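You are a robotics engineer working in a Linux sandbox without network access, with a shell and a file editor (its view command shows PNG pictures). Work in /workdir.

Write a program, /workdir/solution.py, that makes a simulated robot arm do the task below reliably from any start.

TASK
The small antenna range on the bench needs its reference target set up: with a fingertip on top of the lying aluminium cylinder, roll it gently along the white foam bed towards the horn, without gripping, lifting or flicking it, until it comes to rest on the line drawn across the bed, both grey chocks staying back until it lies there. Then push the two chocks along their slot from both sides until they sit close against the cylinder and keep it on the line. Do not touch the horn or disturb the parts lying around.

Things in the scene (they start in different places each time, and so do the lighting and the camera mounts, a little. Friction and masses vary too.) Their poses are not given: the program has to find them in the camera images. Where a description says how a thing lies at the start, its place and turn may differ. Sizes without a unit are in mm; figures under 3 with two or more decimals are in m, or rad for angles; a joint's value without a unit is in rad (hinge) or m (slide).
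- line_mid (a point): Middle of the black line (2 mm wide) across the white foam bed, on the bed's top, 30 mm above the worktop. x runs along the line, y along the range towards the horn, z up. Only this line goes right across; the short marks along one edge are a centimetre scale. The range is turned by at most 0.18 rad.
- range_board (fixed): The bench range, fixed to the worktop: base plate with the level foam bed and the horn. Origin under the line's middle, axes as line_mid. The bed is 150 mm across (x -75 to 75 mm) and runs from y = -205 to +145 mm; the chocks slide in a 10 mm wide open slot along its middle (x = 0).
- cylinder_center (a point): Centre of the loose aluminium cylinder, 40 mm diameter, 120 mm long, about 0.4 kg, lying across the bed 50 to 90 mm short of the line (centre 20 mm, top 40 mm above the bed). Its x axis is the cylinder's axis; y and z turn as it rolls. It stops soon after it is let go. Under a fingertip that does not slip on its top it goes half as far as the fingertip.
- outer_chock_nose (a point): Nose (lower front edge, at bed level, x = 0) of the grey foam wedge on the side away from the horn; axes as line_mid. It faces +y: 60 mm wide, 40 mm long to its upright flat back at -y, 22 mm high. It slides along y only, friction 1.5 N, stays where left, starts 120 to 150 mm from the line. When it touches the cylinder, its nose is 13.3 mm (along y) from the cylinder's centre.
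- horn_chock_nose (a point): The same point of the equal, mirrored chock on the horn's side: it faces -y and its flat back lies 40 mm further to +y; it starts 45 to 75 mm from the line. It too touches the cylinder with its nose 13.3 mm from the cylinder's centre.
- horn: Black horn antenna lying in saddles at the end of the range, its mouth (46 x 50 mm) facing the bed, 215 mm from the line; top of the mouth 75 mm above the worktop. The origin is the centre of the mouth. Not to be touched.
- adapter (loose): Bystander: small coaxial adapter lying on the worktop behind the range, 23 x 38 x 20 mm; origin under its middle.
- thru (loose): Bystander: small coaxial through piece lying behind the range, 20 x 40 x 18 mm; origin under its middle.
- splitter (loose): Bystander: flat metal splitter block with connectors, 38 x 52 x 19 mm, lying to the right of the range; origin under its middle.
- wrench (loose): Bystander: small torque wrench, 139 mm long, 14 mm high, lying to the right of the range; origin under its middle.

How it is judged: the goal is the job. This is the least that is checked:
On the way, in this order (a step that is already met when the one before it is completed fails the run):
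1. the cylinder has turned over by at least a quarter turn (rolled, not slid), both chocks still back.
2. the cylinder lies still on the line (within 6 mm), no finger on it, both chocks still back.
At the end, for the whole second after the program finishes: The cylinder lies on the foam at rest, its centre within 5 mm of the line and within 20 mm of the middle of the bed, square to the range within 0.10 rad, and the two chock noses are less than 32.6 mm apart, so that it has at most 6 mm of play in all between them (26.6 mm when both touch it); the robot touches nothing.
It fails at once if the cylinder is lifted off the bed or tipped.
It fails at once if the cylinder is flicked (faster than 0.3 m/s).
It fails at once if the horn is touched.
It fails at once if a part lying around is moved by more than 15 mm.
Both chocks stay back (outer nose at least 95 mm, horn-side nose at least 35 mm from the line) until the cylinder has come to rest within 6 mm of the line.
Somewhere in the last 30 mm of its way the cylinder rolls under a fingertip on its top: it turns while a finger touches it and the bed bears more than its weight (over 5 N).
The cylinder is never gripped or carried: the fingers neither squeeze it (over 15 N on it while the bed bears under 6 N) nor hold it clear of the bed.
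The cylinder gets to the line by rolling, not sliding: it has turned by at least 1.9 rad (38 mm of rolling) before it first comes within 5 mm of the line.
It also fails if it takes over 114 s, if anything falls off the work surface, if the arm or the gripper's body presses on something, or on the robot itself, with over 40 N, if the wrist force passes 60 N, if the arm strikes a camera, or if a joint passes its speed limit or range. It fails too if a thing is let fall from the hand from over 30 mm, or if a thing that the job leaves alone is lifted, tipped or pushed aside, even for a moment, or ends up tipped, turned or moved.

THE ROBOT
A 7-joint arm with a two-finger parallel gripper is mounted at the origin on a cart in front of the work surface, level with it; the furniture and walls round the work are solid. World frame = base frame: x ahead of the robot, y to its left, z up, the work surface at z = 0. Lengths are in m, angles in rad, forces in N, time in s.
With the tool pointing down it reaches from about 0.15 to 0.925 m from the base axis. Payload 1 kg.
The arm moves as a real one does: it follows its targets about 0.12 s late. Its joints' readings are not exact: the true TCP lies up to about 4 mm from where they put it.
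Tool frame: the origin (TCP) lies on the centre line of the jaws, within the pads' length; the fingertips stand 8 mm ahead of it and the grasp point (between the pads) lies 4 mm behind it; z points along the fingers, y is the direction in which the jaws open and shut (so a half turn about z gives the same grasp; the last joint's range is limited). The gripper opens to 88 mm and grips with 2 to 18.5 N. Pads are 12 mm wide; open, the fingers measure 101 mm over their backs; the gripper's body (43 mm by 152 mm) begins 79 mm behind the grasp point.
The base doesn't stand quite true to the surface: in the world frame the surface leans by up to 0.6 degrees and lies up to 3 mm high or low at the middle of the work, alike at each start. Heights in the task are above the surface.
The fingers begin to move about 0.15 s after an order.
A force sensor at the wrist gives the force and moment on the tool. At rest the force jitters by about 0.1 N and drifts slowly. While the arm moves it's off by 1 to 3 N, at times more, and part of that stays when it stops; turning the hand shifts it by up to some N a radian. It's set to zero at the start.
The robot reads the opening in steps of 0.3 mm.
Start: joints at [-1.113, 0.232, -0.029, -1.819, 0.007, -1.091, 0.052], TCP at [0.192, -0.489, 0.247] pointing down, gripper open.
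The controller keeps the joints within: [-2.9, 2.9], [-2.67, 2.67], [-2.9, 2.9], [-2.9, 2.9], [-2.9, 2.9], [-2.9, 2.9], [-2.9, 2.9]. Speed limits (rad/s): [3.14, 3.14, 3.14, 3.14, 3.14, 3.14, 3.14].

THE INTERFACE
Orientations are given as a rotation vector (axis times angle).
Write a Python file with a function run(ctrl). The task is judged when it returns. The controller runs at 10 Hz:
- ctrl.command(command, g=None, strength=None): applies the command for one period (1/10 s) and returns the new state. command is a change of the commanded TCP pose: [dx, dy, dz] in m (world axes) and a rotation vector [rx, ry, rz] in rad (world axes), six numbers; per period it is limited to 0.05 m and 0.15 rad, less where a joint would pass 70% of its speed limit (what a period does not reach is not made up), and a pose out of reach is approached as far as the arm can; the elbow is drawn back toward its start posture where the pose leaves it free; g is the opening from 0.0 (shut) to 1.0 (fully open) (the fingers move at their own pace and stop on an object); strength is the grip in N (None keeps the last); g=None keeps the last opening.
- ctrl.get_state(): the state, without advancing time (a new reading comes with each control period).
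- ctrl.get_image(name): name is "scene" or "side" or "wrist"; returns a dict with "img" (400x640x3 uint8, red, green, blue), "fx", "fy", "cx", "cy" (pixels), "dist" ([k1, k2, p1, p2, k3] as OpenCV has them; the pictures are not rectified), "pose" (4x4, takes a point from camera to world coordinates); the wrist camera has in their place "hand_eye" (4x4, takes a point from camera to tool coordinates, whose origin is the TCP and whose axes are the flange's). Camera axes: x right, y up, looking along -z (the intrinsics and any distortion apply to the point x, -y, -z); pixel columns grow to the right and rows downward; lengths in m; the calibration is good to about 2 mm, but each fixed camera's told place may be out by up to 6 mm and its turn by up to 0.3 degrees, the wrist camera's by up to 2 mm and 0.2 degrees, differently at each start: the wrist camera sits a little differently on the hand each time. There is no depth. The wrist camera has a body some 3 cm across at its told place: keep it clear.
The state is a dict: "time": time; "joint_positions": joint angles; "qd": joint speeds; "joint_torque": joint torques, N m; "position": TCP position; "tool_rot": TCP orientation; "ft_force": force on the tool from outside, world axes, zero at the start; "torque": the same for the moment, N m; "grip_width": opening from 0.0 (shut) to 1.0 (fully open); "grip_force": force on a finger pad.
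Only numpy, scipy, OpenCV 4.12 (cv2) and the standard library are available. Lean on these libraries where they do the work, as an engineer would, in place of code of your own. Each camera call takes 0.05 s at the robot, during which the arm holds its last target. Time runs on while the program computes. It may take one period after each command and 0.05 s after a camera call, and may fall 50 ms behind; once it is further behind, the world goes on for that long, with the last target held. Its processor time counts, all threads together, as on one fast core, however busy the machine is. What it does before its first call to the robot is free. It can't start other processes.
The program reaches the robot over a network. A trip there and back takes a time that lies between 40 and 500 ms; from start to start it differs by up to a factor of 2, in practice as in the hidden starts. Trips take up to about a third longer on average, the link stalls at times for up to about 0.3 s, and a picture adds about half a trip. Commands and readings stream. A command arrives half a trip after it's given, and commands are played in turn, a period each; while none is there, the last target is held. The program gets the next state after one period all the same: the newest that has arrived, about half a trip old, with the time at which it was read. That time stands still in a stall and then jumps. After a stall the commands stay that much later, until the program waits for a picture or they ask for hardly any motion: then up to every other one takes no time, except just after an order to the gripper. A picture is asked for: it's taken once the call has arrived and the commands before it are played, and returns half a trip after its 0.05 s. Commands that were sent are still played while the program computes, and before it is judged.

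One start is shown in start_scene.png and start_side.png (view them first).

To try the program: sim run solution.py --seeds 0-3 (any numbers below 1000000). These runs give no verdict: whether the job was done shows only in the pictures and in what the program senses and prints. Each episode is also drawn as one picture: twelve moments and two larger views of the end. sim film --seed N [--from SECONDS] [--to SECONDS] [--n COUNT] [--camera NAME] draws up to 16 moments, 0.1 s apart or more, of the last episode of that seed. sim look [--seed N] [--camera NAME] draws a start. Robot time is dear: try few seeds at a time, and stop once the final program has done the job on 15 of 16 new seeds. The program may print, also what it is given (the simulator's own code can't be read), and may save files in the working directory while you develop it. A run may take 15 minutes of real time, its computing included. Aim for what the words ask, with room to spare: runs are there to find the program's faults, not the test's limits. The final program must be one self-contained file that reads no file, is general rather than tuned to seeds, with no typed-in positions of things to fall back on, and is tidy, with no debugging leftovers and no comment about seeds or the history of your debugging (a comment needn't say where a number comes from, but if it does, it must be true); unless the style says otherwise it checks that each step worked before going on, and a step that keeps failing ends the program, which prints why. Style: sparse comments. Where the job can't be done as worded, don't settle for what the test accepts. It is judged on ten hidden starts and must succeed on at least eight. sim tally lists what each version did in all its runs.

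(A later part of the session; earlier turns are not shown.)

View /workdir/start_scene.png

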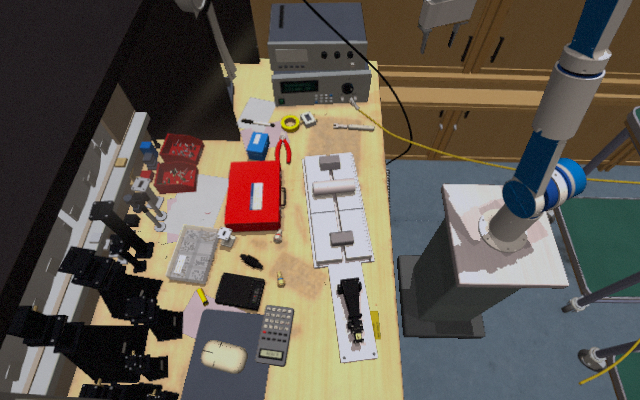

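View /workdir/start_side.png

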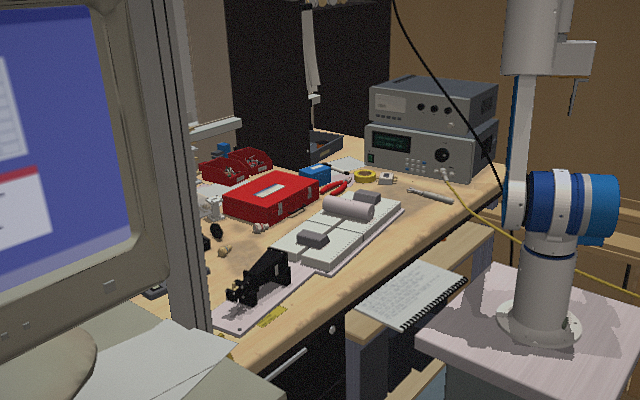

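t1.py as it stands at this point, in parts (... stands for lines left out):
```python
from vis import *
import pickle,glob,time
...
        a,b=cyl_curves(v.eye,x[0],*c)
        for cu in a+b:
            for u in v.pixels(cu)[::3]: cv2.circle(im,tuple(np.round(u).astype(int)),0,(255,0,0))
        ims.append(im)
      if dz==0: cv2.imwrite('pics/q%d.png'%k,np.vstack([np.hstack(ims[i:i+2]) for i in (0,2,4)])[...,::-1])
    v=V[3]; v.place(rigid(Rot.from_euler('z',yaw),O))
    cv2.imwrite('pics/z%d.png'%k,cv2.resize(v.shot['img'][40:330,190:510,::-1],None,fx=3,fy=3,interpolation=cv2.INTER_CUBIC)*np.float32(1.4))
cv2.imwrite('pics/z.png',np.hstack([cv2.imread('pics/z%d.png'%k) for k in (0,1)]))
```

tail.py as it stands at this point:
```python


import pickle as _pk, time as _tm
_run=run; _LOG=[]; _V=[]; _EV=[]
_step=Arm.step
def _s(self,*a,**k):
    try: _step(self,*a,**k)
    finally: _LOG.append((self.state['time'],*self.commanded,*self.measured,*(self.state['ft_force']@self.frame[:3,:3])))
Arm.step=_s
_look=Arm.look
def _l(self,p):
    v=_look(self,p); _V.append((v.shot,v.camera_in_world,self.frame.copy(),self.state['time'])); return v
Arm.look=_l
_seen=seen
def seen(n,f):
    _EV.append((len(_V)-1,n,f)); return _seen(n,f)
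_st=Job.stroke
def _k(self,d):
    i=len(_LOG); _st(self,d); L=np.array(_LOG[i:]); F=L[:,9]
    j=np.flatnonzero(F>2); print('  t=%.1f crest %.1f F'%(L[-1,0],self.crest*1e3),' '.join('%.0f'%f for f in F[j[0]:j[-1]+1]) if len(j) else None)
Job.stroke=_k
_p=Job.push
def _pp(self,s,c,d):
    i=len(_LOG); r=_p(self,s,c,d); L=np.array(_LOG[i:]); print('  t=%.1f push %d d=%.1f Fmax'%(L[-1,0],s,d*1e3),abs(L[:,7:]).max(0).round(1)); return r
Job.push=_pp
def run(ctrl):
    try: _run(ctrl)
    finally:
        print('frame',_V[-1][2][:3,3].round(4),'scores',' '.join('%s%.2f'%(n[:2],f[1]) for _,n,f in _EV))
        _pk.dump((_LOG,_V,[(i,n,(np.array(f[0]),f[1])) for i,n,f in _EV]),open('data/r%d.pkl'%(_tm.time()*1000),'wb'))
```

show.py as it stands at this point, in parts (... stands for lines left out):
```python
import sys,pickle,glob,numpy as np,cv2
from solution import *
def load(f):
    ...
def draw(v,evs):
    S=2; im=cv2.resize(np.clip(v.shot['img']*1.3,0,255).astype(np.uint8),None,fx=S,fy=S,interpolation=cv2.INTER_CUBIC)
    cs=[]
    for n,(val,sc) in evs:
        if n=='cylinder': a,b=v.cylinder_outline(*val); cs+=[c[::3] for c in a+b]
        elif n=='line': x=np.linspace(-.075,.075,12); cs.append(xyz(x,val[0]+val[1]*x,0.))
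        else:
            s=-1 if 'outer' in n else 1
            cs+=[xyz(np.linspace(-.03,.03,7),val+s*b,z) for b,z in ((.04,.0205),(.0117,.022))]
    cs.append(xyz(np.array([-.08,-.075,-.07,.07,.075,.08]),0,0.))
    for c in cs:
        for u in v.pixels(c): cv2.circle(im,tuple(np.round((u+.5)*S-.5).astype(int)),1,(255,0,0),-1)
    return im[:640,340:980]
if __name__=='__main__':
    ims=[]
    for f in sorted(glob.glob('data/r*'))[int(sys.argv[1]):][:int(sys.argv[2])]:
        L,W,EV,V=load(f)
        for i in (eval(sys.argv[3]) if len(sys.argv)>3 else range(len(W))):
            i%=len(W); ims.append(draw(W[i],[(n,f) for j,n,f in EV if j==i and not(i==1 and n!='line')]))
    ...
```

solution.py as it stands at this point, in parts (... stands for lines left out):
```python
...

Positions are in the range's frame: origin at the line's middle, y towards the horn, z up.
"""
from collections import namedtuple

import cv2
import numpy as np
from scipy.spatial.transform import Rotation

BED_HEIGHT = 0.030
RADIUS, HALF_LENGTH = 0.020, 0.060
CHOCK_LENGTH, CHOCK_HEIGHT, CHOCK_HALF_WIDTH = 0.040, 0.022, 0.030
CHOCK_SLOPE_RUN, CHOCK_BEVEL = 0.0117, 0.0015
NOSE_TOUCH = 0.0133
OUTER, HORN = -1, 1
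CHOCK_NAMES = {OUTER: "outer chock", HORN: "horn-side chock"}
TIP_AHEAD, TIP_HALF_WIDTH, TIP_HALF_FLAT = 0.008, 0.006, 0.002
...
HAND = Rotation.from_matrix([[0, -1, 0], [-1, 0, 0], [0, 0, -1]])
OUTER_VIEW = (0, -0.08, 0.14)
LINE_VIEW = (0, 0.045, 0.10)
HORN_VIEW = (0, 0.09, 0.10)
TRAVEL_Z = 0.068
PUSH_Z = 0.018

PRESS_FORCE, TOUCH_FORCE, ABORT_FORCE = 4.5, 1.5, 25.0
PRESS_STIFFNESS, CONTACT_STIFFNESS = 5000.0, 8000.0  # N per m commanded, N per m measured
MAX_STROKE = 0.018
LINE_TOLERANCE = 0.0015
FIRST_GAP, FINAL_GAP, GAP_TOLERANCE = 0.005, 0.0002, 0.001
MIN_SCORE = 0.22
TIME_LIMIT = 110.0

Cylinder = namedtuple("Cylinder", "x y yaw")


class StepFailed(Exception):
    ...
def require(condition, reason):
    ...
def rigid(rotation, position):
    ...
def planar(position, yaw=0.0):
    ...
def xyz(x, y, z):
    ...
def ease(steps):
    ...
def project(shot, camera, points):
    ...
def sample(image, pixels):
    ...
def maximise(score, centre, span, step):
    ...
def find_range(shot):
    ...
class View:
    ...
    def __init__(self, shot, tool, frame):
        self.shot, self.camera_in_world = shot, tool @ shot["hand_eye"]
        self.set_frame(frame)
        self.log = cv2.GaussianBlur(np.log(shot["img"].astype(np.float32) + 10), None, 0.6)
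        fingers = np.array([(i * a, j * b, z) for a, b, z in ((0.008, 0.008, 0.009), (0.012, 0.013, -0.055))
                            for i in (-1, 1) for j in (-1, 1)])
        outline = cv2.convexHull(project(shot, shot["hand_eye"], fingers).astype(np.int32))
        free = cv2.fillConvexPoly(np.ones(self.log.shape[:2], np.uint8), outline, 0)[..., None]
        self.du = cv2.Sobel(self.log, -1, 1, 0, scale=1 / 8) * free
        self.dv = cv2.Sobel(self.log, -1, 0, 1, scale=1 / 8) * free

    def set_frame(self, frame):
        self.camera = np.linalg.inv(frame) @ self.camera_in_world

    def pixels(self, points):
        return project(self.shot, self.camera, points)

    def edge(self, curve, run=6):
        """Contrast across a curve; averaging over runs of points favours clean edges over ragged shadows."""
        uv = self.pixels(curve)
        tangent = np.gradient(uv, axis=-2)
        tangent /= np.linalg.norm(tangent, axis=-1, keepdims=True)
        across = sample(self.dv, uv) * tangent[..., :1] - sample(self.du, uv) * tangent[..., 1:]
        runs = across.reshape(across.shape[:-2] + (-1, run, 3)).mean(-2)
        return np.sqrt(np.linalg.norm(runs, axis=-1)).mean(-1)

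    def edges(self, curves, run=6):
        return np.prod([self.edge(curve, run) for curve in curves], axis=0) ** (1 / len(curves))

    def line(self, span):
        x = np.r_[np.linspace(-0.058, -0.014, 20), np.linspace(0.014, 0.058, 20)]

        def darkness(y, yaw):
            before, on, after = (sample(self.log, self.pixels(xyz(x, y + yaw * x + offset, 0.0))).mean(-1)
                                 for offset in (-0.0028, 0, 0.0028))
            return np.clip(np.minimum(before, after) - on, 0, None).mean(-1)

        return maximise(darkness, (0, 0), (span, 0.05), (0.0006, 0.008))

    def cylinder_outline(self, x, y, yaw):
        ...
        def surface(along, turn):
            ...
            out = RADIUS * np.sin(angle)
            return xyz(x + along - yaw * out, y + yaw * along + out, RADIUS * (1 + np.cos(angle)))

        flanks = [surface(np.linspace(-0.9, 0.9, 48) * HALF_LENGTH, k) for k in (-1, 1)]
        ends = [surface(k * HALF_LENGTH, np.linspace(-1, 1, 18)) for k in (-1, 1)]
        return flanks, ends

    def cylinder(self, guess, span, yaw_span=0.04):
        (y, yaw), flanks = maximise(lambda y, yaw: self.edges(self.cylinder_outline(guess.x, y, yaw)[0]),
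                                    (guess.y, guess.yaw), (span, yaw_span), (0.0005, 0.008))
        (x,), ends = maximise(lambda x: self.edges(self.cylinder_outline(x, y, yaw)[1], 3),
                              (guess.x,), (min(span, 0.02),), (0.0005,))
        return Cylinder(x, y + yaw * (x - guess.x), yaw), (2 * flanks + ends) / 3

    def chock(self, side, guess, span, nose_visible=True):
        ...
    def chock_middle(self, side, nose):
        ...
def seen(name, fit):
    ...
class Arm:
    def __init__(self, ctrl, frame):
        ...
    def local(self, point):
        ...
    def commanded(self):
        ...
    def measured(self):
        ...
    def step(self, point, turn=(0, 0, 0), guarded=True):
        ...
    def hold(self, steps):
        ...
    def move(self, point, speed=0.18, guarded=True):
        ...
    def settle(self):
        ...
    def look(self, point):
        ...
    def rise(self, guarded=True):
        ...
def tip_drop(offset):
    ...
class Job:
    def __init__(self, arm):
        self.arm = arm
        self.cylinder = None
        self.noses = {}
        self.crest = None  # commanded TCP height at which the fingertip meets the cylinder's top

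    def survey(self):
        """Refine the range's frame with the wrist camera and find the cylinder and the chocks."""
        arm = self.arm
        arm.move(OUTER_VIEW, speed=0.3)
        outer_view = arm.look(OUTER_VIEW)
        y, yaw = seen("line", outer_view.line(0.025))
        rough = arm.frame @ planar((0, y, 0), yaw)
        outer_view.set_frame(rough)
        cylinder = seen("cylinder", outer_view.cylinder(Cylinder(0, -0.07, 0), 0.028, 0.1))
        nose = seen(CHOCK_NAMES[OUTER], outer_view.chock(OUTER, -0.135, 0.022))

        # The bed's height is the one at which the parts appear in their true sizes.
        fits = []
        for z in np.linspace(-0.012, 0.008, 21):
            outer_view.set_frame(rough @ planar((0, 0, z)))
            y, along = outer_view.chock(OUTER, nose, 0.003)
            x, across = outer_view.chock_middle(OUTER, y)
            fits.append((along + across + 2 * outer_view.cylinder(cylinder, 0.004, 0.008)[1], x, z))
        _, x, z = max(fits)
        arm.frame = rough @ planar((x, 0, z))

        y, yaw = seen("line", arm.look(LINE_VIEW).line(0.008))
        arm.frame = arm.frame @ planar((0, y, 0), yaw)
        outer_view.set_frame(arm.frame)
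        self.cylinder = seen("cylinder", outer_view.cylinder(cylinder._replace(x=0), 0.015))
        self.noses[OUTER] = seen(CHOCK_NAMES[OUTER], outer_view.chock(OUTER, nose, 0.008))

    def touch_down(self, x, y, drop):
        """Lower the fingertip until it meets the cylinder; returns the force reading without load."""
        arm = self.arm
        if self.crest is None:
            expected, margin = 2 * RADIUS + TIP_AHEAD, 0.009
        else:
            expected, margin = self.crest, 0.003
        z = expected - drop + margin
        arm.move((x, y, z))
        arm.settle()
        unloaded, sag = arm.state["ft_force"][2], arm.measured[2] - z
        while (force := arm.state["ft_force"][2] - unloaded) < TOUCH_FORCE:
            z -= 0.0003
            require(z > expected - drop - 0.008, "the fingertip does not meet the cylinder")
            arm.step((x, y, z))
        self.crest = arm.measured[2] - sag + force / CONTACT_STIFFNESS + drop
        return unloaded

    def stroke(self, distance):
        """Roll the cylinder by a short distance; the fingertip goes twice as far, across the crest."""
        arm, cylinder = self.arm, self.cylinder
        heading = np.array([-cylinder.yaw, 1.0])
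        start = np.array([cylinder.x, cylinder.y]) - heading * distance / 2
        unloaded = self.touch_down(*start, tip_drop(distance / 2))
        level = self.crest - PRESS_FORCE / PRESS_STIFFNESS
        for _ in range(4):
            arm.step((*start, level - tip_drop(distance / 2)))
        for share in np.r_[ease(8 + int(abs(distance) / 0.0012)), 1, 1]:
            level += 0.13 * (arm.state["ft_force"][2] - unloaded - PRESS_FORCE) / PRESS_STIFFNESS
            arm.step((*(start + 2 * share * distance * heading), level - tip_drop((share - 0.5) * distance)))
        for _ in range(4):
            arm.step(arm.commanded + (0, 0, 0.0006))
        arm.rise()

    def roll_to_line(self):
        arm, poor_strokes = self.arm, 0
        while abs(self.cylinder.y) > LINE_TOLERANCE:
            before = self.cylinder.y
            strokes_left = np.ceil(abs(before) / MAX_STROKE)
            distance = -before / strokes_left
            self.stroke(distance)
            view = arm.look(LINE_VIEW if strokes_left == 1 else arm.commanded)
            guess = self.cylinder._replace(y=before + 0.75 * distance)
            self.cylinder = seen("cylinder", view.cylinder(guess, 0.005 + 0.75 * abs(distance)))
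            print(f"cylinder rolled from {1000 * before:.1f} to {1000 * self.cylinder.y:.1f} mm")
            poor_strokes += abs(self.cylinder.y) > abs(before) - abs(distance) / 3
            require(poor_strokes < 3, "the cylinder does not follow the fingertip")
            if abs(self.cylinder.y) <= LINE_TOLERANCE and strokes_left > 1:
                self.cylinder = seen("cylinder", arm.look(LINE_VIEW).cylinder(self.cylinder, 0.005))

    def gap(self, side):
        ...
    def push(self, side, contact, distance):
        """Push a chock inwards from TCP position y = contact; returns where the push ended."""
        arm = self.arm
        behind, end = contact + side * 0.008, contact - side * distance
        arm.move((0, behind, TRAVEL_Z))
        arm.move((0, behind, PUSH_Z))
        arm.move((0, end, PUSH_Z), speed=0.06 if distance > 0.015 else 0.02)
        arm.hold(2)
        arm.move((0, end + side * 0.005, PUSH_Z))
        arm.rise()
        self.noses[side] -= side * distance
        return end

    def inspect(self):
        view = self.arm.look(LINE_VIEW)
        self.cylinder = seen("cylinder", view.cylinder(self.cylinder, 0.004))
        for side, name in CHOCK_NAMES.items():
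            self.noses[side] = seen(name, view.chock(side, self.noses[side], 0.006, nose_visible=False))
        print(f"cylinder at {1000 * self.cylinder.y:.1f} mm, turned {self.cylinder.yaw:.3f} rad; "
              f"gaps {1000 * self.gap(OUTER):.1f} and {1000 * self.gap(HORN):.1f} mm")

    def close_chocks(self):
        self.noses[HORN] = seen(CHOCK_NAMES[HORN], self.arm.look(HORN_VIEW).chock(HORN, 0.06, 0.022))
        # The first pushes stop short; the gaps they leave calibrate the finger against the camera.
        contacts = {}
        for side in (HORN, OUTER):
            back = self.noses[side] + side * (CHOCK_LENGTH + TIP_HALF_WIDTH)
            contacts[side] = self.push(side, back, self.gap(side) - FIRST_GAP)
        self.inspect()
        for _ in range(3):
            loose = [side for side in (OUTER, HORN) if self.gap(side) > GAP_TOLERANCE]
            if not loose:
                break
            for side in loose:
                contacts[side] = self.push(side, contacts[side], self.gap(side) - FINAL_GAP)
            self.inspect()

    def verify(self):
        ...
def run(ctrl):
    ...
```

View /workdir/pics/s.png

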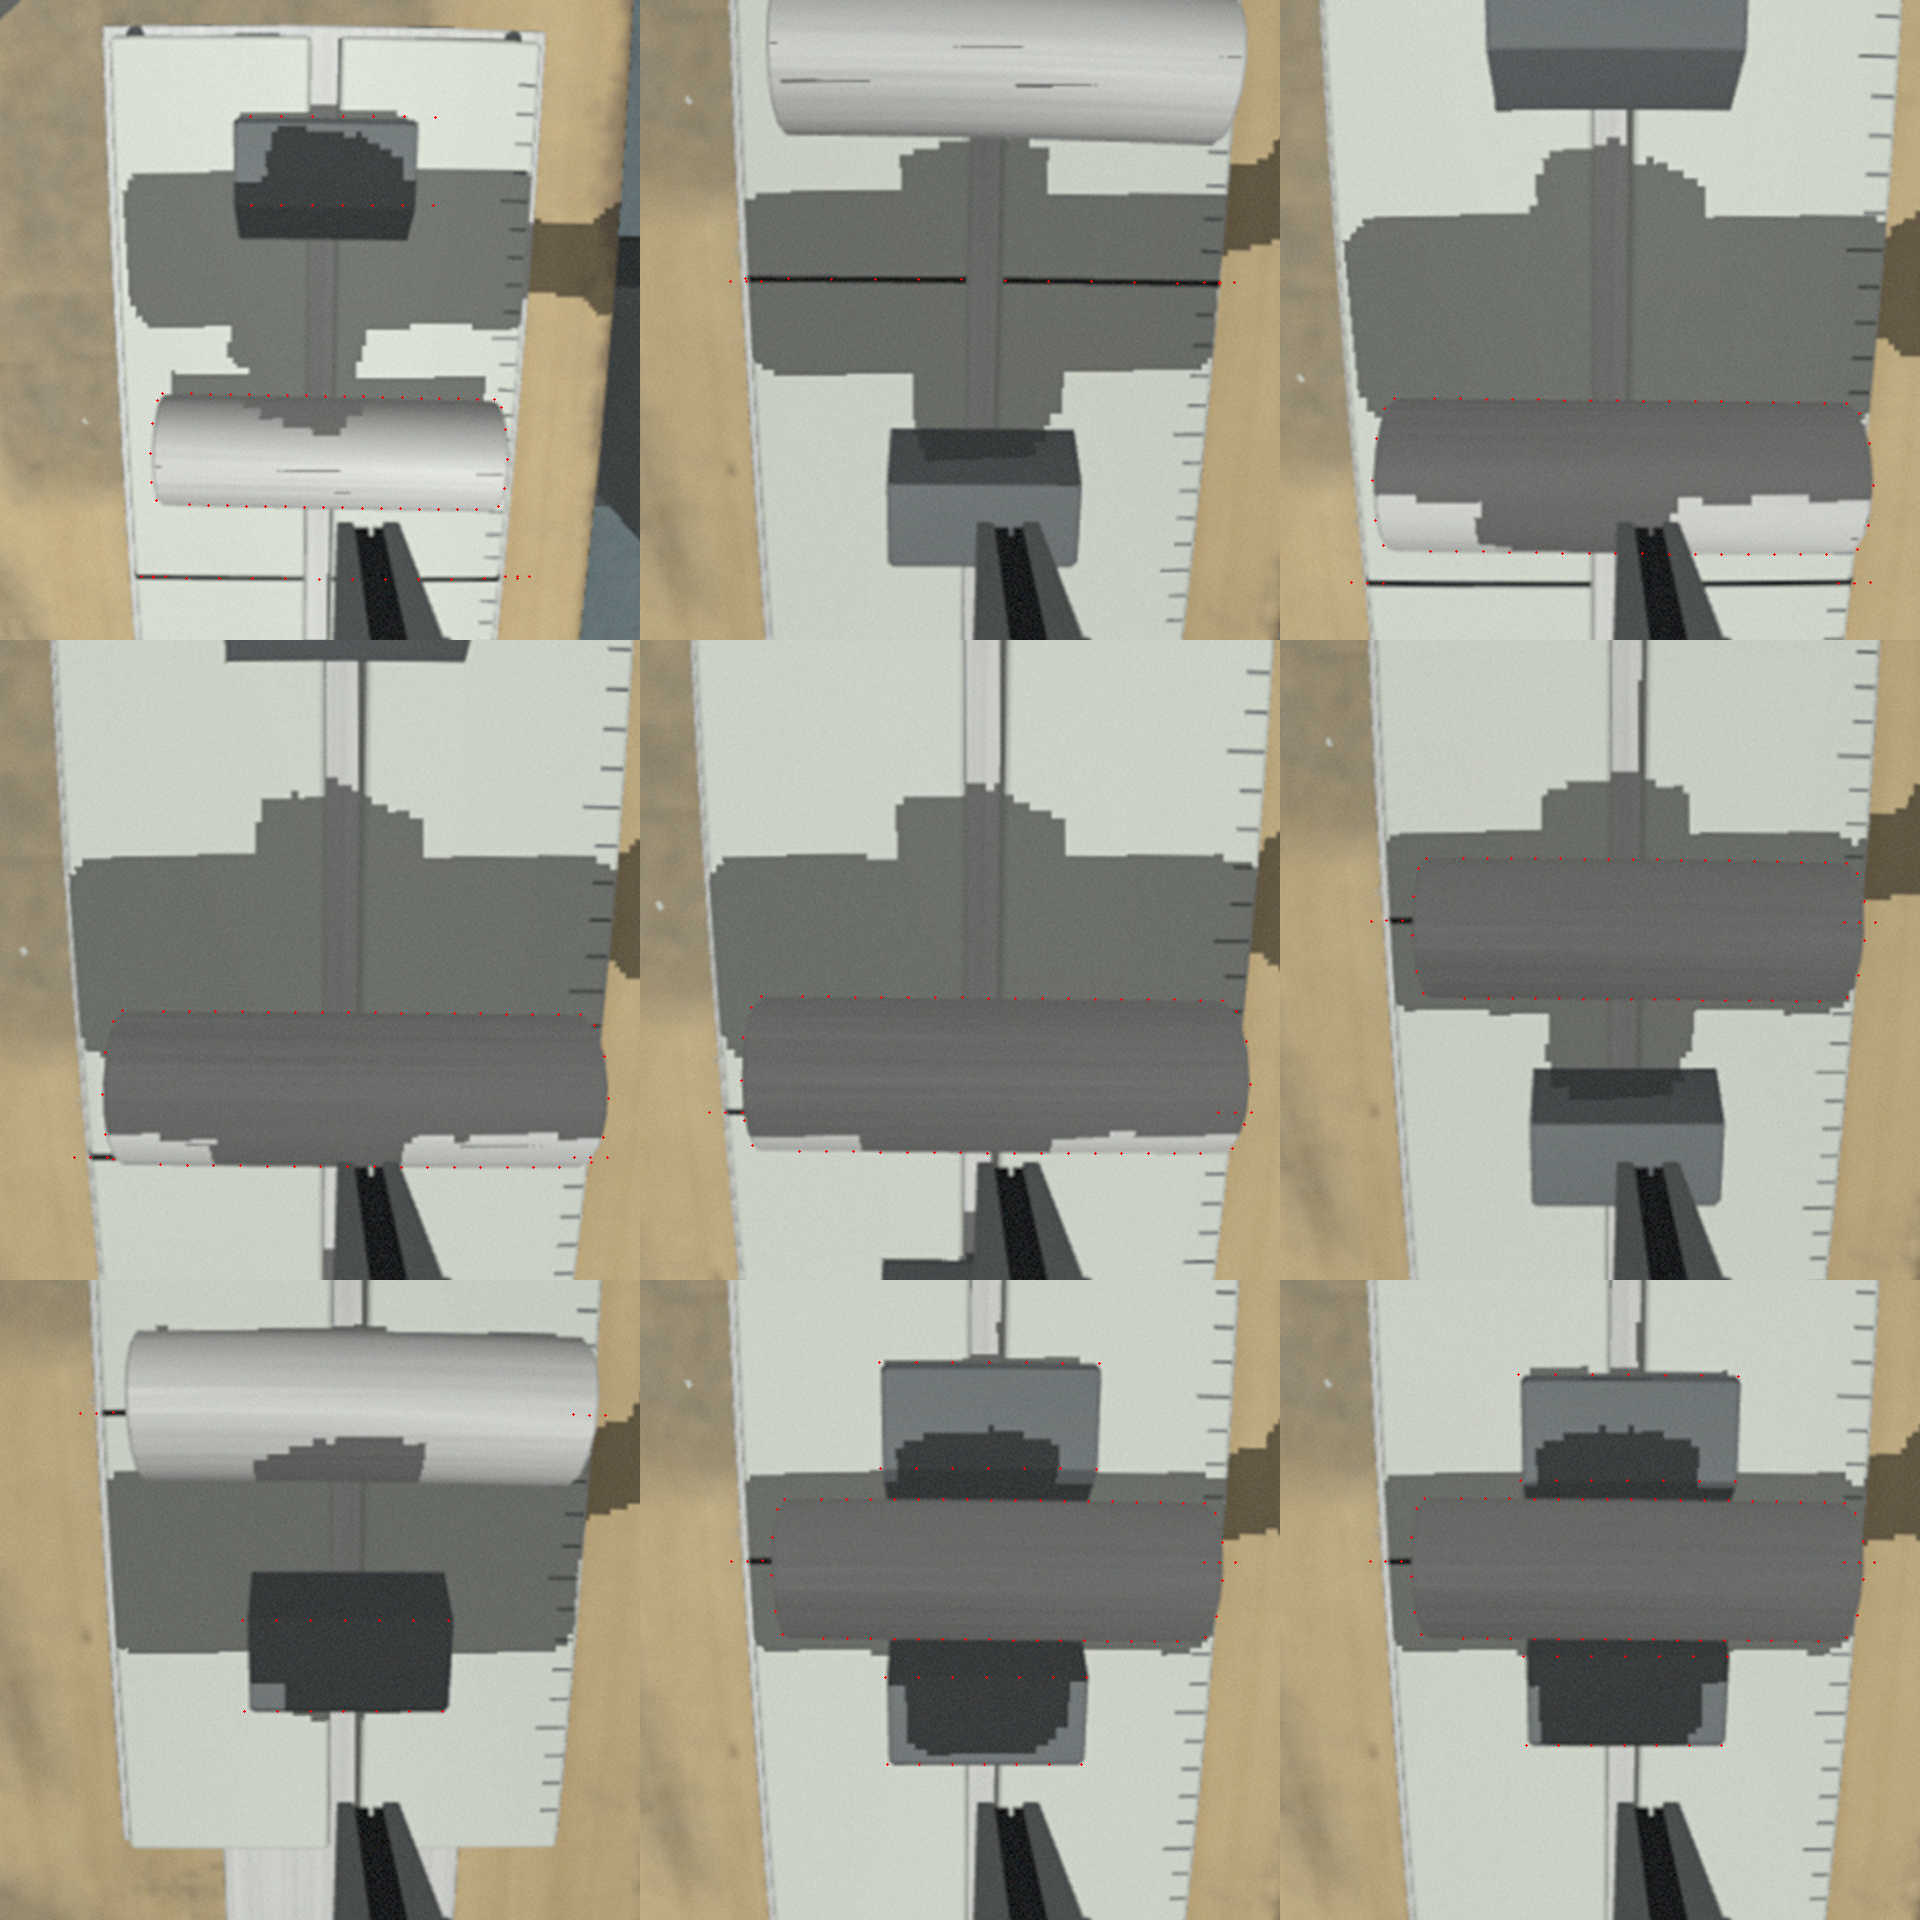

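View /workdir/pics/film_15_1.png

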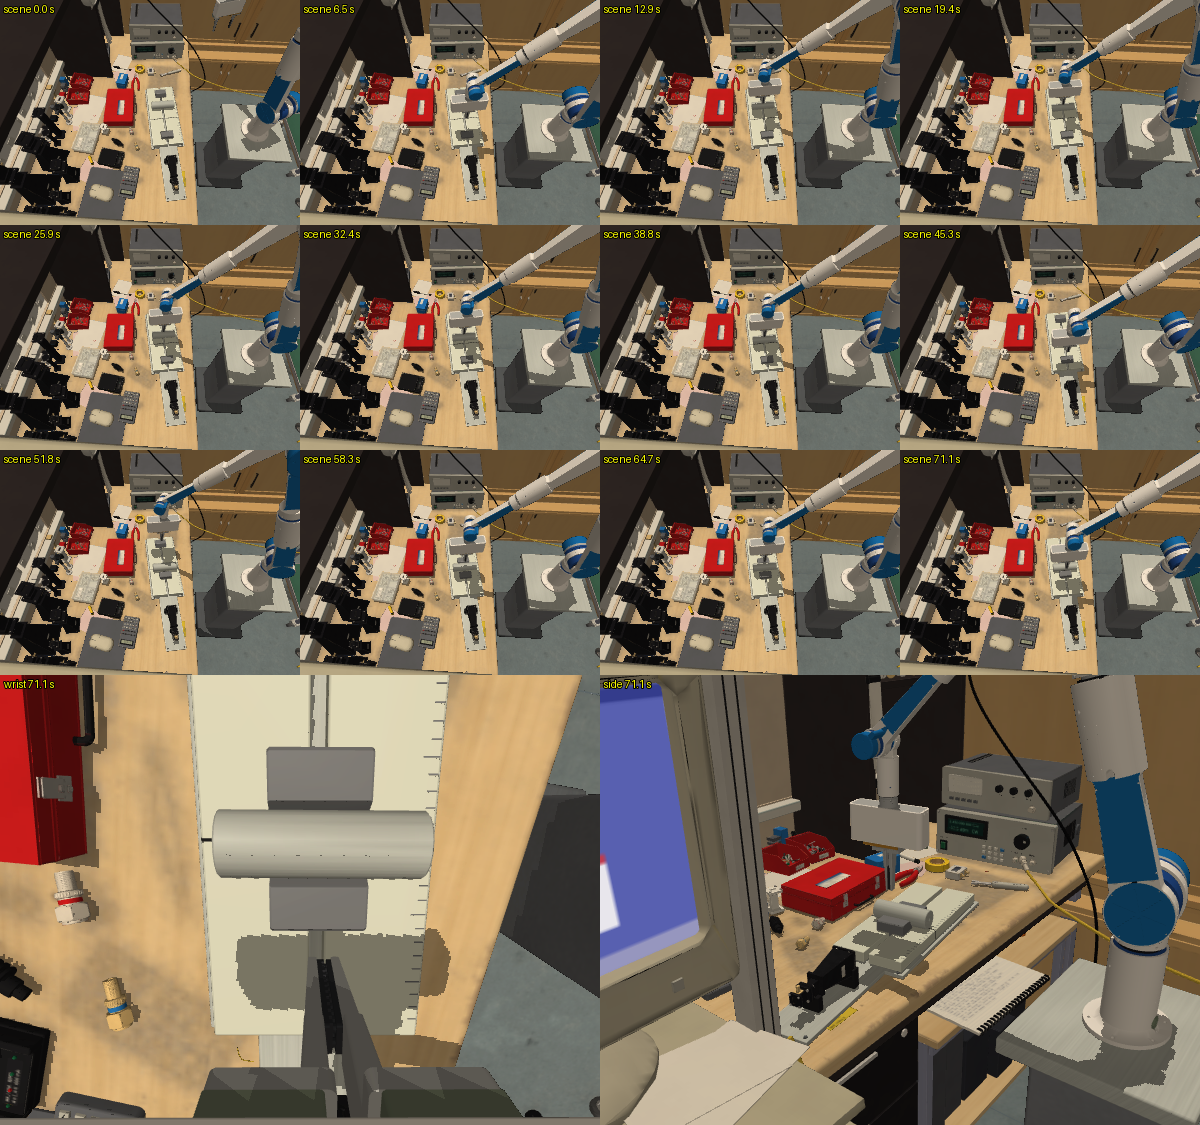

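```bash
cd /workdir; cat > t3.py <<'E'
from show import *
from scipy.signal import find_peaks
def edge2(self,curve,run=6,e0=.02,off=2.5):
    uv=self.pixels(curve); t=np.gradient(uv,axis=-2); t/=np.linalg.norm(t,axis=-1,keepdims=True)
    n=t[...,::-1]*(-1,1)
    def g(o):
        p=uv+o*n; a=sample(self.du,p)*n[...,:1]+sample(self.dv,p)*n[...,1:]
        return np.linalg.norm(a.reshape(a.shape[:-2]+(-1,run,3)).mean(-2),axis=-1)
    e=np.clip(g(0)-(g(off)+g(-off))/2,0,None)
    return (e/(e+e0)).mean(-1)
old=View.edge
def peaks(s,ys):
    p=find_peaks(s,distance=12)[0]; p=p[np.argsort(-s[p])][:2]; return ' '.join('%6.1f:%.2f'%(ys[i]*1e3,s[i]) for i in p)
for f in sorted(glob.glob('data/r*')):
    L,W,EV,V=load(f); print(f)
    W[0].set_frame(V[-1][2])
    for i,n,(val,sc) in EV:
        if n!='cylinder': continue
        if i==1: i=0
        v=W[i]; ys=val[1]+np.arange(-.025,.025,.0002); out=[]
        for fn in (old,edge2,lambda s,c,r=6:edge2(s,c,r,.05)):
            View.edge=fn
            S=[];S2=[]
            for w in np.arange(-.06,.06,.008):
                a,b=v.cylinder_outline(val[0],ys[:,None],w); S.append(v.edges(a))
            out.append(peaks(np.max(S,0),ys))
        print(i,'%6.1f'%(val[1]*1e3),' | '.join(out))
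E
python3 t3.py
```

```text
data/r1799222558005.pkl
0  -61.5  -61.5:0.27  -69.7:0.27 |  -61.5:0.69  -69.7:0.63 |  -61.5:0.51  -69.7:0.46
0  -69.7  -61.3:0.27  -69.7:0.27 |  -61.5:0.68  -69.7:0.63 |  -61.5:0.49  -69.7:0.45
2  -43.0  -43.0:0.30  -35.2:0.24 |  -43.0:0.72  -35.6:0.49 |  -43.0:0.55  -35.6:0.32
3  -28.5  -28.5:0.31  -37.1:0.12 |  -28.5:0.75  -30.9:0.20 |  -28.5:0.58  -37.1:0.09
4  -18.0  -18.0:0.29  -22.4:0.12 |  -18.0:0.74  -15.4:0.21 |  -18.0:0.57  -20.4:0.22
5    0.6    0.6:0.24   -7.2:0.19 |    0.4:0.67  -20.0:0.27 |    0.4:0.45   -8.2:0.17
7    0.7    0.7:0.37   -7.3:0.20 |    0.5:0.75   -8.7:0.35 |    0.5:0.60   -8.7:0.23
8    0.5    0.5:0.37   -7.5:0.17 |    0.3:0.75   -4.3:0.38 |    0.3:0.60   -4.5:0.22
data/r1799222563677.pkl
0  -73.4  -73.0:0.38  -68.2:0.13 |  -72.8:0.55  -76.8:0.25 |  -72.8:0.43  -76.4:0.18
0  -73.0  -73.0:0.39  -68.4:0.12 |  -72.8:0.57  -76.8:0.25 |  -72.8:0.45  -58.6:0.10
2  -58.8  -58.8:0.43  -34.2:0.18 |  -58.6:0.80  -61.4:0.27 |  -58.6:0.67  -61.4:0.21
3  -44.2  -44.2:0.43  -32.6:0.26 |  -44.0:0.79  -32.6:0.50 |  -44.0:0.65  -32.6:0.32
4  -29.6  -29.6:0.44  -24.8:0.10 |  -29.4:0.80  -32.2:0.29 |  -29.4:0.66  -32.2:0.22
5  -15.0  -15.0:0.43   -9.8:0.10 |  -14.8:0.79  -17.8:0.27 |  -14.8:0.65  -17.8:0.21
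6    0.4    0.4:0.53   -4.2:0.10 |    0.4:0.92   -9.6:0.17 |    0.4:0.83   -9.6:0.09
8    0.7    0.7:0.43   -8.5:0.20 |    0.9:0.68   -8.7:0.38 |    0.7:0.59   -8.7:0.23
9    0.6    0.6:0.42   -1.8:0.24 |    0.6:0.65   -4.6:0.40 |    0.6:0.57   -4.6:0.26
```

```bash
cd /workdir; cat > t4.py <<'E'
exec(open('t3.py').read().split('for f in')[0])
L,W,EV,V=load(sorted(glob.glob('data/r*'))[0]); v=W[0]; v.set_frame(V[-1][2])
for y in (-.0615,-.0697):
  for w in (-.016,-.008,0,.008):
    a,b=v.cylinder_outline(-.002,y,w); print(y,w,[round(float(edge2(v,c,6,.04)),2) for c in a],[round(float(edge2(v,c,3,.04)),2) for c in b])
a=cv2.resize(v.shot['img'][170:280,230:440,::-1],None,fx=6,fy=6,interpolation=cv2.INTER_CUBIC)
g=cv2.resize(np.clip(np.linalg.norm(v.dv,axis=-1)*1500,0,255).astype(np.uint8)[170:280,230:440],None,fx=6,fy=6)
cv2.imwrite('pics/z.png',np.vstack([a,cv2.cvtColor(g,8)]))
E
python3 t4.py
```

View /workdir/pics/z.png

```text
-0.0615 -0.016 [0.54, 0.48] [0.36, 0.64]
-0.0615 -0.008 [0.55, 0.5] [0.35, 0.66]
-0.0615 0 [0.49, 0.46] [0.23, 0.66]
-0.0615 0.008 [0.44, 0.36] [0.23, 0.63]
-0.0697 -0.016 [0.53, 0.41] [0.13, 0.19]
-0.0697 -0.008 [0.61, 0.41] [0.1, 0.18]
-0.0697 0 [0.6, 0.35] [0.09, 0.17]
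-0.0697 0.008 [0.55, 0.24] [0.08, 0.15]
```

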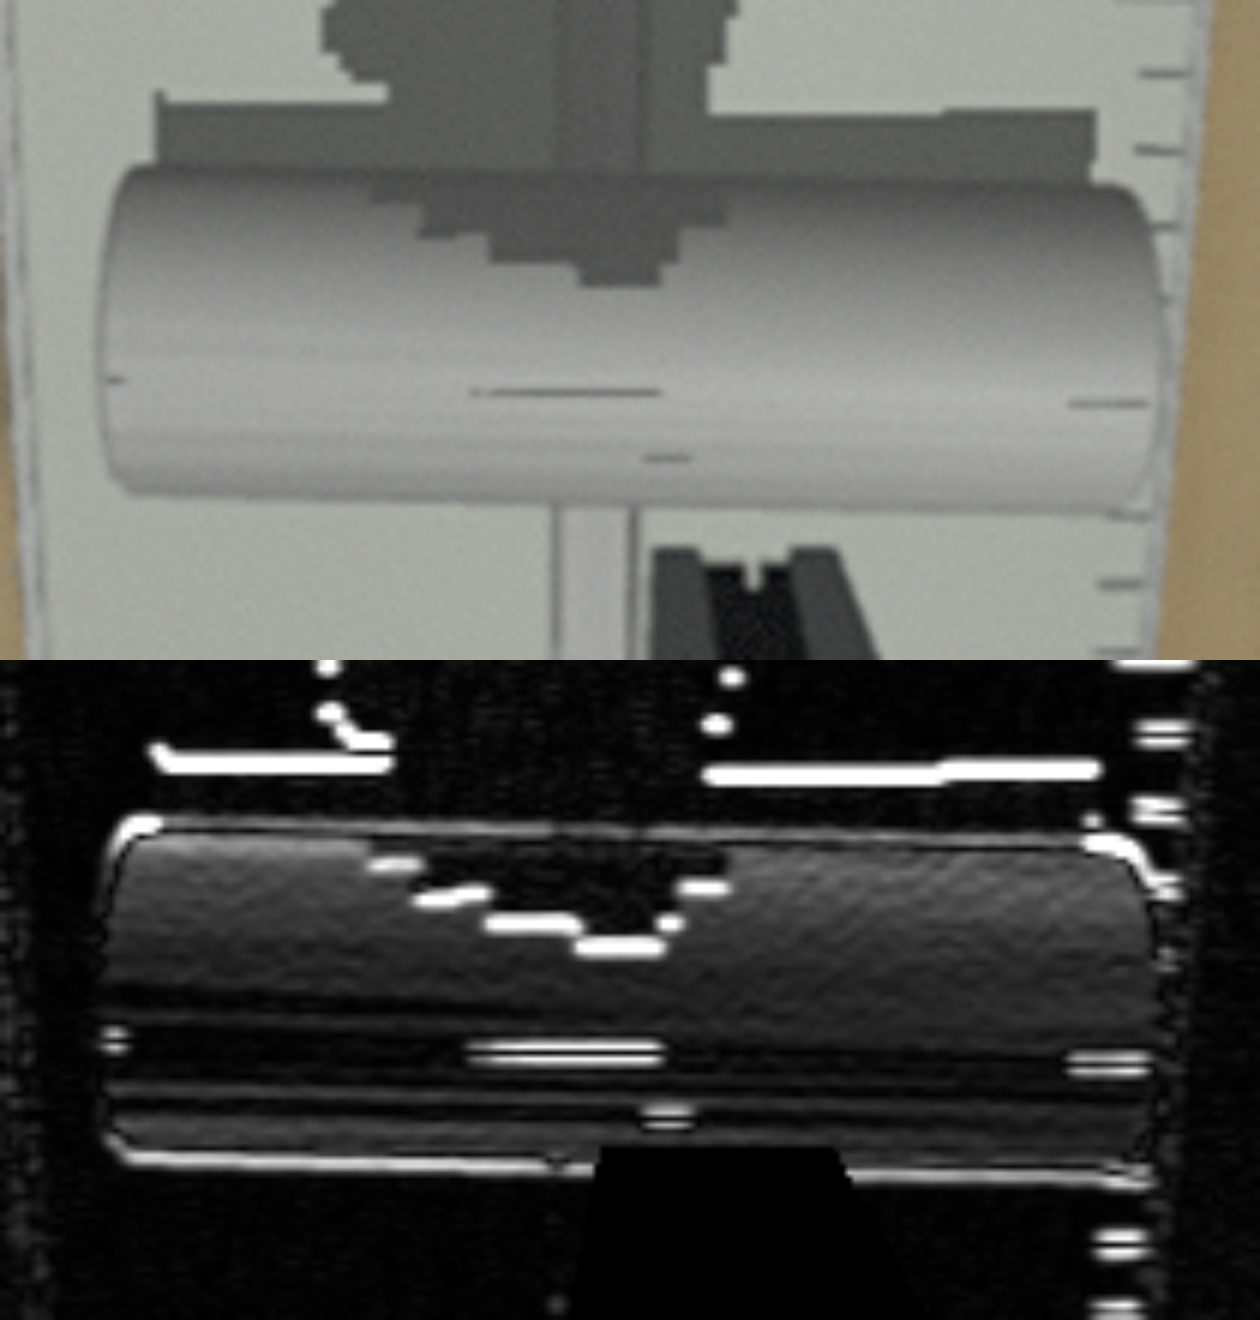

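```bash
cd /workdir; python3 - <<'E'
s=open('solution.py').read()
def rep(a,b,new):
    global s
    i=s.index(a); j=s.index(b,i); s=s[:i]+new+s[j:]
s=s.replace("from scipy.spatial","from scipy.signal import find_peaks\nfrom scipy.spatial")
rep('        self.log = cv2.Gauss','        fingers =','''        log = cv2.GaussianBlur(np.log(shot["img"].astype(np.float32) + 10), None, 0.6)
        self.grey = log.mean(-1)
        # Colour is stressed, since shadows change mostly the brightness.
        colour = log + 0.7 * (log - self.grey[..., None])
''')
s=s.replace("np.ones(self.log.shape[:2]","np.ones(self.grey.shape").replace("cv2.Sobel(self.log","cv2.Sobel(colour")
s=s.replace("sample(self.log, self.pixels(xyz(x, y + yaw * x + offset, 0.0))).mean(-1)","sample(self.grey, self.pixels(xyz(x, y + yaw * x + offset, 0.0)))")
rep('    def edge(self','    def line(','''    def edge(self, curve, run=6):
        """How much of a curve lies on a sharp edge, 0 to 1; gradients are averaged over runs of points."""
        uv = self.pixels(curve)
        tangent = np.gradient(uv, axis=-2)
        normal = tangent[..., ::-1] * (-1, 1) / np.linalg.norm(tangent, axis=-1, keepdims=True)

        def contrast(shift):
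            at = uv + shift * normal
            across = sample(self.du, at) * normal[..., :1] + sample(self.dv, at) * normal[..., 1:]
            return np.linalg.norm(across.reshape(across.shape[:-2] + (-1, run, 3)).mean(-2), axis=-1)

        peak = np.clip(contrast(0) - (contrast(-2.5) + contrast(2.5)) / 2, 0, None)
        return (peak / (peak + 0.04)).mean(-1)

    def edges(self, curves, run=6):
        return np.prod([self.edge(curve, run) for curve in curves], axis=0) ** (1 / len(curves))

''')
rep('    def cylinder(self','def seen(','''    def flanks(self, x, y, yaw):
        return self.edges(self.cylinder_outline(x, y, yaw)[0])

    def refine_cylinder(self, guess, span, x_span):
        (y, yaw), flanks = maximise(lambda y, yaw: self.flanks(guess.x, y, yaw),
                                    (guess.y, guess.yaw), (span, 0.008), (0.0005, 0.008))
        (x,), ends = maximise(lambda x: self.edges(self.cylinder_outline(x, y + yaw * (x - guess.x), yaw)[1], 3),
                              (guess.x,), (x_span,), (0.0005,))
        return Cylinder(x, y + yaw * (x - guess.x), yaw), (2 * flanks + ends) / 3

    def cylinder(self, guess, span):
        """Shadows and streaks can mimic the flanks, so the ends decide between the best matches."""
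        ys = guess.y + np.arange(-span, span, 0.0005)
        yaws = guess.yaw + np.arange(-3 * span - 0.016, 3 * span + 0.016, 0.008)
        table = np.array([self.flanks(guess.x, ys[:, None], yaw) for yaw in yaws])
        profile = table.max(0)
        peaks = find_peaks(np.pad(profile, 1, constant_values=-1), distance=4)[0] - 1
        fits = [self.refine_cylinder(Cylinder(guess.x, ys[i], yaws[table[:, i].argmax()]), 0.0005, min(span, 0.018))
                for i in peaks[np.argsort(-profile[peaks])[:4]]]
        return max(fits, key=lambda fit: fit[1])

    def chock(self, side, guess, span, x_span=0.003, nose_visible=True):
        """Position (x, y) of a chock's nose."""
        across = np.linspace(-0.85, 0.85, 30) * CHOCK_HALF_WIDTH
        rim = CHOCK_HEIGHT - CHOCK_BEVEL
        profile = [(CHOCK_LENGTH, rim), (CHOCK_SLOPE_RUN, CHOCK_HEIGHT)] + [(0.0, 0.0)] * nose_visible

        def sides(x, y, start, end):
            along = y + side * (CHOCK_LENGTH + np.linspace(start, end, 6))
            return np.mean([self.edge(xyz(x + k * CHOCK_HALF_WIDTH, along, rim), 3) for k in (-1, 1)], axis=0)

        def score(x, y):
            crosswise = [self.edge(xyz(across, y[:, None] * 0 + 0, 0))] if False else None
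            return 0

        def score(x, y):
            rows, index = np.unique(y, return_inverse=True)
            crosswise = np.mean([self.edge(xyz(across, rows[:, None] + side * back, z)) for back, z in profile], axis=0)
            corners = sides(x, y, -0.006, -0.0015) - sides(x, y, 0.001, 0.005) / 2
            return 0.6 * crosswise[index.ravel()] + 0.2 * corners + 0.2 * sides(x, y, -0.026, -0.006)

        return maximise(score, guess, (x_span, span), (0.0005, 0.0004))


''')
rep('''        def score(x, y):
            crosswise = [self''','''        def score(x, y):
            rows''','')
rep('    def survey(self)','    def touch_down','''    def survey(self):
        """Refine the range's frame with the wrist camera; find the cylinder and the outer chock."""
        arm = self.arm
        arm.move(OUTER_VIEW, speed=0.3)
        view = arm.look(OUTER_VIEW)
        y, yaw = seen("line", view.line(0.025))
        rough = arm.frame @ planar((0, y, 0), yaw)
        view.set_frame(rough)
        cylinder = seen("cylinder", view.cylinder(Cylinder(0, -0.07, 0), 0.028))
        nose = seen(CHOCK_NAMES[OUTER], view.chock(OUTER, (0, -0.135), 0.022, x_span=0.018))

        # The bed's height is the one at which the parts appear in their true sizes.
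        fits = []
        for z in np.linspace(-0.01, 0.008, 19):
            view.set_frame(rough @ planar((0, 0, z)))
            (x, _), chock_score = view.chock(OUTER, nose, 0.002, x_span=0.001)
            fits.append((chock_score + view.refine_cylinder(cylinder, 0.004, 0.002)[1], x, z))
        _, x, z = max(fits)
        arm.frame = rough @ planar((x, 0, z))

        y, yaw = seen("line", arm.look(LINE_VIEW).line(0.008))
        arm.frame = arm.frame @ planar((0, y, 0), yaw)
        view.set_frame(arm.frame)
        self.noses[OUTER] = seen(CHOCK_NAMES[OUTER], view.chock(OUTER, (0, nose[1]), 0.008))[1]
        self.track_cylinder(seen("cylinder", view.cylinder(Cylinder(0, -0.07, 0), 0.028)), 0.015)

    def track_cylinder(self, expected, span):
        """Look from changing viewpoints until a sighting confirms the expectation or an earlier sighting."""
        sightings = [expected]
        for shift in ((0, 0, 0), (0, -0.035, 0.02), (0, 0.03, 0.04)):
            view = self.arm.look(np.add(LINE_VIEW, shift) + (0, expected.y, 0))
            cylinder, score = view.cylinder(expected, span)
            if score < MIN_SCORE:
                continue
            if any(abs(cylinder.y - other.y) < AGREEMENT for other in sightings):
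                self.cylinder = cylinder
                return
            sightings.append(cylinder)
        raise StepFailed("the cylinder cannot be located")

''')
s=s.replace('''0.0006))
        arm.rise()
''','''0.0006))
''')
rep('    def roll_to_line','    def gap(','''    def roll_to_line(self):
        poor_strokes = 0
        while abs(self.cylinder.y) > LINE_TOLERANCE:
            before = self.cylinder.y
            distance = -before / np.ceil(abs(before) / MAX_STROKE)
            self.stroke(distance)
            self.track_cylinder(self.cylinder._replace(y=before + distance), abs(distance) + 0.005)
            print(f"cylinder rolled from {1000 * before:.1f} to {1000 * self.cylinder.y:.1f} mm")
            poor_strokes += abs(self.cylinder.y) > abs(before) - abs(distance) / 3
            require(poor_strokes < 3, "the cylinder does not follow the fingertip")

''')
s=s.replace("view.chock(side, self.noses[side], 0.006, nose_visible=False))","view.chock(side, (0, self.noses[side]), 0.005, nose_visible=False))[1]")
s=s.replace("chock(HORN, 0.06, 0.022))","chock(HORN, (0, 0.06), 0.02))[1]")
s=s.replace("MIN_SCORE = 0.22","MIN_SCORE, AGREEMENT = 0.25, 0.0025")
s=s.replace("Cylinder(0, -0.07, 0)","Cylinder(0, -0.07, 0)")
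open('solution.py','w').write(s)
t=open('tail.py').read()
t=t.replace('''_seen=seen
def seen(n,f):
    _EV.append((len(_V)-1,n,f)); return _seen(n,f)
''','''def _wrap(name,label):
    fn=getattr(View,name)
    def w(self,*a,**k):
        r=fn(self,*a,**k)
        if k.get('x_span')!=.001:
            i=[j for j,v in enumerate(_V) if v[0] is self.shot][0]
            _EV.append((i,label(a),r)); _CAM.append(self.camera.copy())
        return r
    setattr(View,name,w)
_CAM=[]
_wrap('line',lambda a:'line'); _wrap('cylinder',lambda a:'cylinder'); _wrap('chock',lambda a:CHOCK_NAMES[a[0]])
''').replace("[(i,n,(np.array(f[0]),f[1])) for i,n,f in _EV]","[(i,n,(np.array(f[0]),f[1]),c) for (i,n,f),c in zip(_EV,_CAM)]")
open('tail.py','w').write(t)
t=open('show.py').read()
t=t.replace("for n,(val,sc) in evs:","for n,(val,sc),cam in evs:\n        v.camera=cam; cs=[]").replace("np.linspace(-.03,.03,7),val+s*b","val[0]+np.linspace(-.03,.03,7),val[1]+s*b")
t=t.replace("""    cs.append(xyz(np.array([-.08,-.075,-.07,.07,.075,.08]),0,0.))
    for c in cs:
        for u""","""        cs.append(xyz(np.array([-.08,-.075,-.07,.07,.075,.08]),0,0.))
        for c in cs:
          for u""").replace("[(n,f) for j,n,f in EV if j==i and not(i==1 and n!='line')]","[(n,f,c) for j,n,f,c in (EV[3:] or EV) if j==i]")
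open('show.py','w').write(t)
E
mkdir -p old; mv data/r* old/; cat solution.py tail.py > dev.py; sim run dev.py --seeds 0,2,3,4
```

```text
seed 0: ran (71.37 s, 0.23 s of it while the program computed)
  peaks (forces smoothed over 0.04 s; joint_speed as a share of its limit): {'wrist_N': 9.24, 'joint_speed': 0.29}
  printed:
      t=16.7 crest 43.5 F 2 4 5 6 6 6 6 6 6 7 9 9 8 7 6 5 4 3 2 2 1 1 1 1 1 2 2 2 3 3 2
    cylinder rolled from -61.4 to -45.8 mm
      t=24.3 crest 43.6 F 2 4 6 7 7 7 7 7 7 7 7 8 8 8 7 6 6 5 5 4 3 2
    cylinder rolled from -45.8 to -30.8 mm
      t=34.1 crest 43.5 F 3 5 7 7 7 7 7 7 7 8 8 7 8 7 7 6 6 5 4 3 2
    cylinder rolled from -30.8 to -15.6 mm
      t=43.4 crest 43.5 F 3 4 7 7 7 7 7 7 7 7 7 8 8 8 7 7 7 6 6 6 5 5 6 6 6 6 6 6 6 6 6 4
    cylinder rolled from -15.6 to 0.7 mm
      t=50.4 push 1 d=27.9 Fmax [1.7 1.7 1. ]
      t=57.9 push -1 d=117.7 Fmax [1.6 2.3 1.7]
    cylinder at 0.4 mm, turned -0.017 rad; gaps 3.0 and 5.3 mm
      t=64.2 push -1 d=2.8 Fmax [1.3 1.7 1.3]
      t=68.5 push 1 d=5.1 Fmax [0.9 1.6 1.1]
    cylinder at 0.4 mm, turned -0.016 rad; gaps 0.4 and -0.1 mm
    done: cylinder 0.4 mm from the line, 1.2 mm of play
    frame [ 0.4483 -0.074   0.035 ] scores li0.51 cy0.54 ou0.66 li0.88 ou0.70 cy0.54 cy0.50 cy0.38 cy0.40 cy0.55 cy0.36 cy0.51 cy0.36 ho0.71 cy0.48 ou0.67 ho0.68 cy0.44 ou0.59 ho0.68
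seed 2: ran (81.6 s, 0.26 s of it while the program computed)
  peaks (forces smoothed over 0.04 s; joint_speed as a share of its limit): {'wrist_N': 10.69, 'joint_speed': 0.31}
  printed:
      t=16.2 crest 49.6 F 2 4 6 8 8 8 8 8 8 8 8 8 9 9 8 7 5 5 4
    cylinder rolled from -61.3 to -48.6 mm
      t=26.2 crest 49.7 F 2 4 5 7 8 8 8 8 8 8 8 8 8 8 8 7 6 6 5 5 5 2
    cylinder rolled from -48.6 to -33.1 mm
      t=34.5 crest 49.7 F 4 6 7 9 10 10 10 10 10 10 9 8 7 7 6 5 3
    cylinder rolled from -33.1 to -19.7 mm
      t=44.2 crest 49.2 F 2 3 7 8 9 9 9 9 9 9 9 9 9 9 8 7 6 5 4 3
    cylinder rolled from -19.7 to -10.9 mm
      t=51.8 crest 49.3 F 4 7 8 9 9 9 9 9 9 9 9 9 9 8 7 5 4 2
    cylinder rolled from -10.9 to -0.8 mm
      t=59.4 push 1 d=36.8 Fmax [0.8 1.9 2.2]
      t=67.2 push -1 d=122.3 Fmax [2.1 2.  2.1]
    cylinder at -0.4 mm, turned -0.021 rad; gaps 3.4 and 6.2 mm
      t=73.8 push -1 d=3.2 Fmax [0.8 1.8 1.1]
      t=78.2 push 1 d=6.0 Fmax [0.8 1.6 1.6]
    cylinder at -0.2 mm, turned -0.023 rad; gaps 0.4 and -0.0 mm
    done: cylinder -0.2 mm from the line, 1.7 mm of play
    frame [ 0.4708 -0.0139  0.029 ] scores li0.47 cy0.79 ou0.83 li0.99 ou0.82 cy0.80 cy0.76 cy0.80 cy0.79 cy0.81 cy0.77 cy0.77 cy0.77 cy0.80 ho0.88 cy0.80 ou0.84 ho0.88 cy0.80 ou0.84 ho0.87
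seed 3: ran (84.67 s, 0.26 s of it while the program computed)
  peaks (forces smoothed over 0.04 s; joint_speed as a share of its limit): {'wrist_N': 9.82, 'joint_speed': 0.31}
  printed:
      t=16.9 crest 47.8 F 4 5 7 7 7 7 7 6 7 7 8 8 8 8 8 7 6 5 3
    cylinder rolled from -53.6 to -37.6 mm
      t=28.7 crest 47.5 F 2 4 7 7 8 8 8 8 9 8 9 9 9 9 8 7 5 4
    cylinder rolled from -37.6 to -24.5 mm
      t=36.3 crest 47.6 F 2 4 7 8 9 9 9 9 9 9 9 9 8 7 5 4
    cylinder rolled from -24.5 to -17.6 mm
      t=46.1 crest 47.9 F 3 6 8 8 8 8 8 8 8 8 8 9 8 8 8 7 4 3
    cylinder rolled from -17.6 to -4.0 mm
      t=55.0 crest 47.1 F 4 6 8 9 9 9 9 9 9 9 9 9 7 6 4 4 4 3 3 3 2
    cylinder rolled from -4.0 to -1.2 mm
      t=62.6 push 1 d=34.5 Fmax [0.6 1.8 1.7]
      t=70.3 push -1 d=121.3 Fmax [2.1 2.3 1.7]
    cylinder at -1.3 mm, turned 0.004 rad; gaps 5.1 and 5.7 mm
      t=77.1 push -1 d=4.9 Fmax [1.3 1.8 0.9]
      t=81.4 push 1 d=5.5 Fmax [1.3 1.8 1.8]
    cylinder at -1.7 mm, turned 0.006 rad; gaps -0.5 and -0.2 mm
    done: cylinder -1.7 mm from the line, -0.2 mm of play
    frame [0.4544 0.0385 0.031 ] scores li0.44 cy0.71 ou0.87 li0.89 ou0.88 cy0.70 cy0.69 cy0.65 cy0.44 cy0.83 cy0.52 cy0.76 cy0.44 cy0.74 cy0.40 cy0.42 ho0.83 cy0.52 ou0.85 ho0.72 cy0.48 ou0.84 ho0.73
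seed 4: ran (72.23 s, 0.28 s of it while the program computed)
  peaks (forces smoothed over 0.04 s; joint_speed as a share of its limit): {'wrist_N': 10.19, 'joint_speed': 0.3}
  printed:
      t=14.9 crest 50.3 F 2 4 5 5 5 6 6 6 6 7 9 10 9 9 9 8 7 6 6 6 6 6 6 6 6 6 6 6 5 3
    cylinder rolled from -75.9 to -61.6 mm
      t=22.4 crest 50.1 F 3 4 6 6 6 6 6 6 6 7 7 9 8 8 8 9 8 8 7 7 7 7 7 7 7 7 7 7 6 5 3
    cylinder rolled from -61.6 to -45.5 mm
      t=29.6 crest 50.3 F 2 4 5 5 5 6 6 6 6 7 8 9 9 9 8 8 7 7 7 7 7 6 6 7 6 6 5 5 5 3
    cylinder rolled from -45.5 to -30.4 mm
      t=37.1 crest 50.4 F 3 3 4 6 7 7 7 7 7 7 8 9 8 8 8 7 7 7 6 6 6 6 6 6 5 5 5 4 2
    cylinder rolled from -30.4 to -15.2 mm
      t=44.5 crest 50.3 F 2 4 6 7 6 7 6 6 7 7 7 8 9 8 8 7 7 7 6 6 7 7 6 6 5 5 4 4 4 3
    cylinder rolled from -15.2 to 0.3 mm
      t=51.7 push 1 d=38.7 Fmax [0.9 2.3 2.4]
      t=58.8 push -1 d=105.9 Fmax [1.8 1.8 2. ]
    cylinder at 0.1 mm, turned -0.025 rad; gaps 4.6 and 4.9 mm
      t=64.9 push -1 d=4.4 Fmax [1.3 1.5 1.9]
      t=69.1 push 1 d=4.7 Fmax [0.8 2.  1.3]
    cylinder at 0.2 mm, turned -0.025 rad; gaps 0.2 and 0.2 mm
    done: cylinder 0.2 mm from the line, 1.9 mm of play
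    frame [ 0.4848 -0.071   0.028 ] scores li0.49 cy0.74 ou0.87 li0.84 ou0.86 cy0.82 cy0.72 cy0.70 cy0.71 cy0.69 cy0.67 cy0.69 ho0.80 cy0.67 ou0.86 ho0.80 cy0.65 ou0.86 ho0.73
seed 0 drawn, picture: /workdir/pics/film_19_0.png
seed 2 drawn, picture: /workdir/pics/film_19_2.png
seed 3 drawn, picture: /workdir/pics/film_19_3.png
seed 4 drawn, picture: /workdir/pics/film_19_4.png
4 run
```

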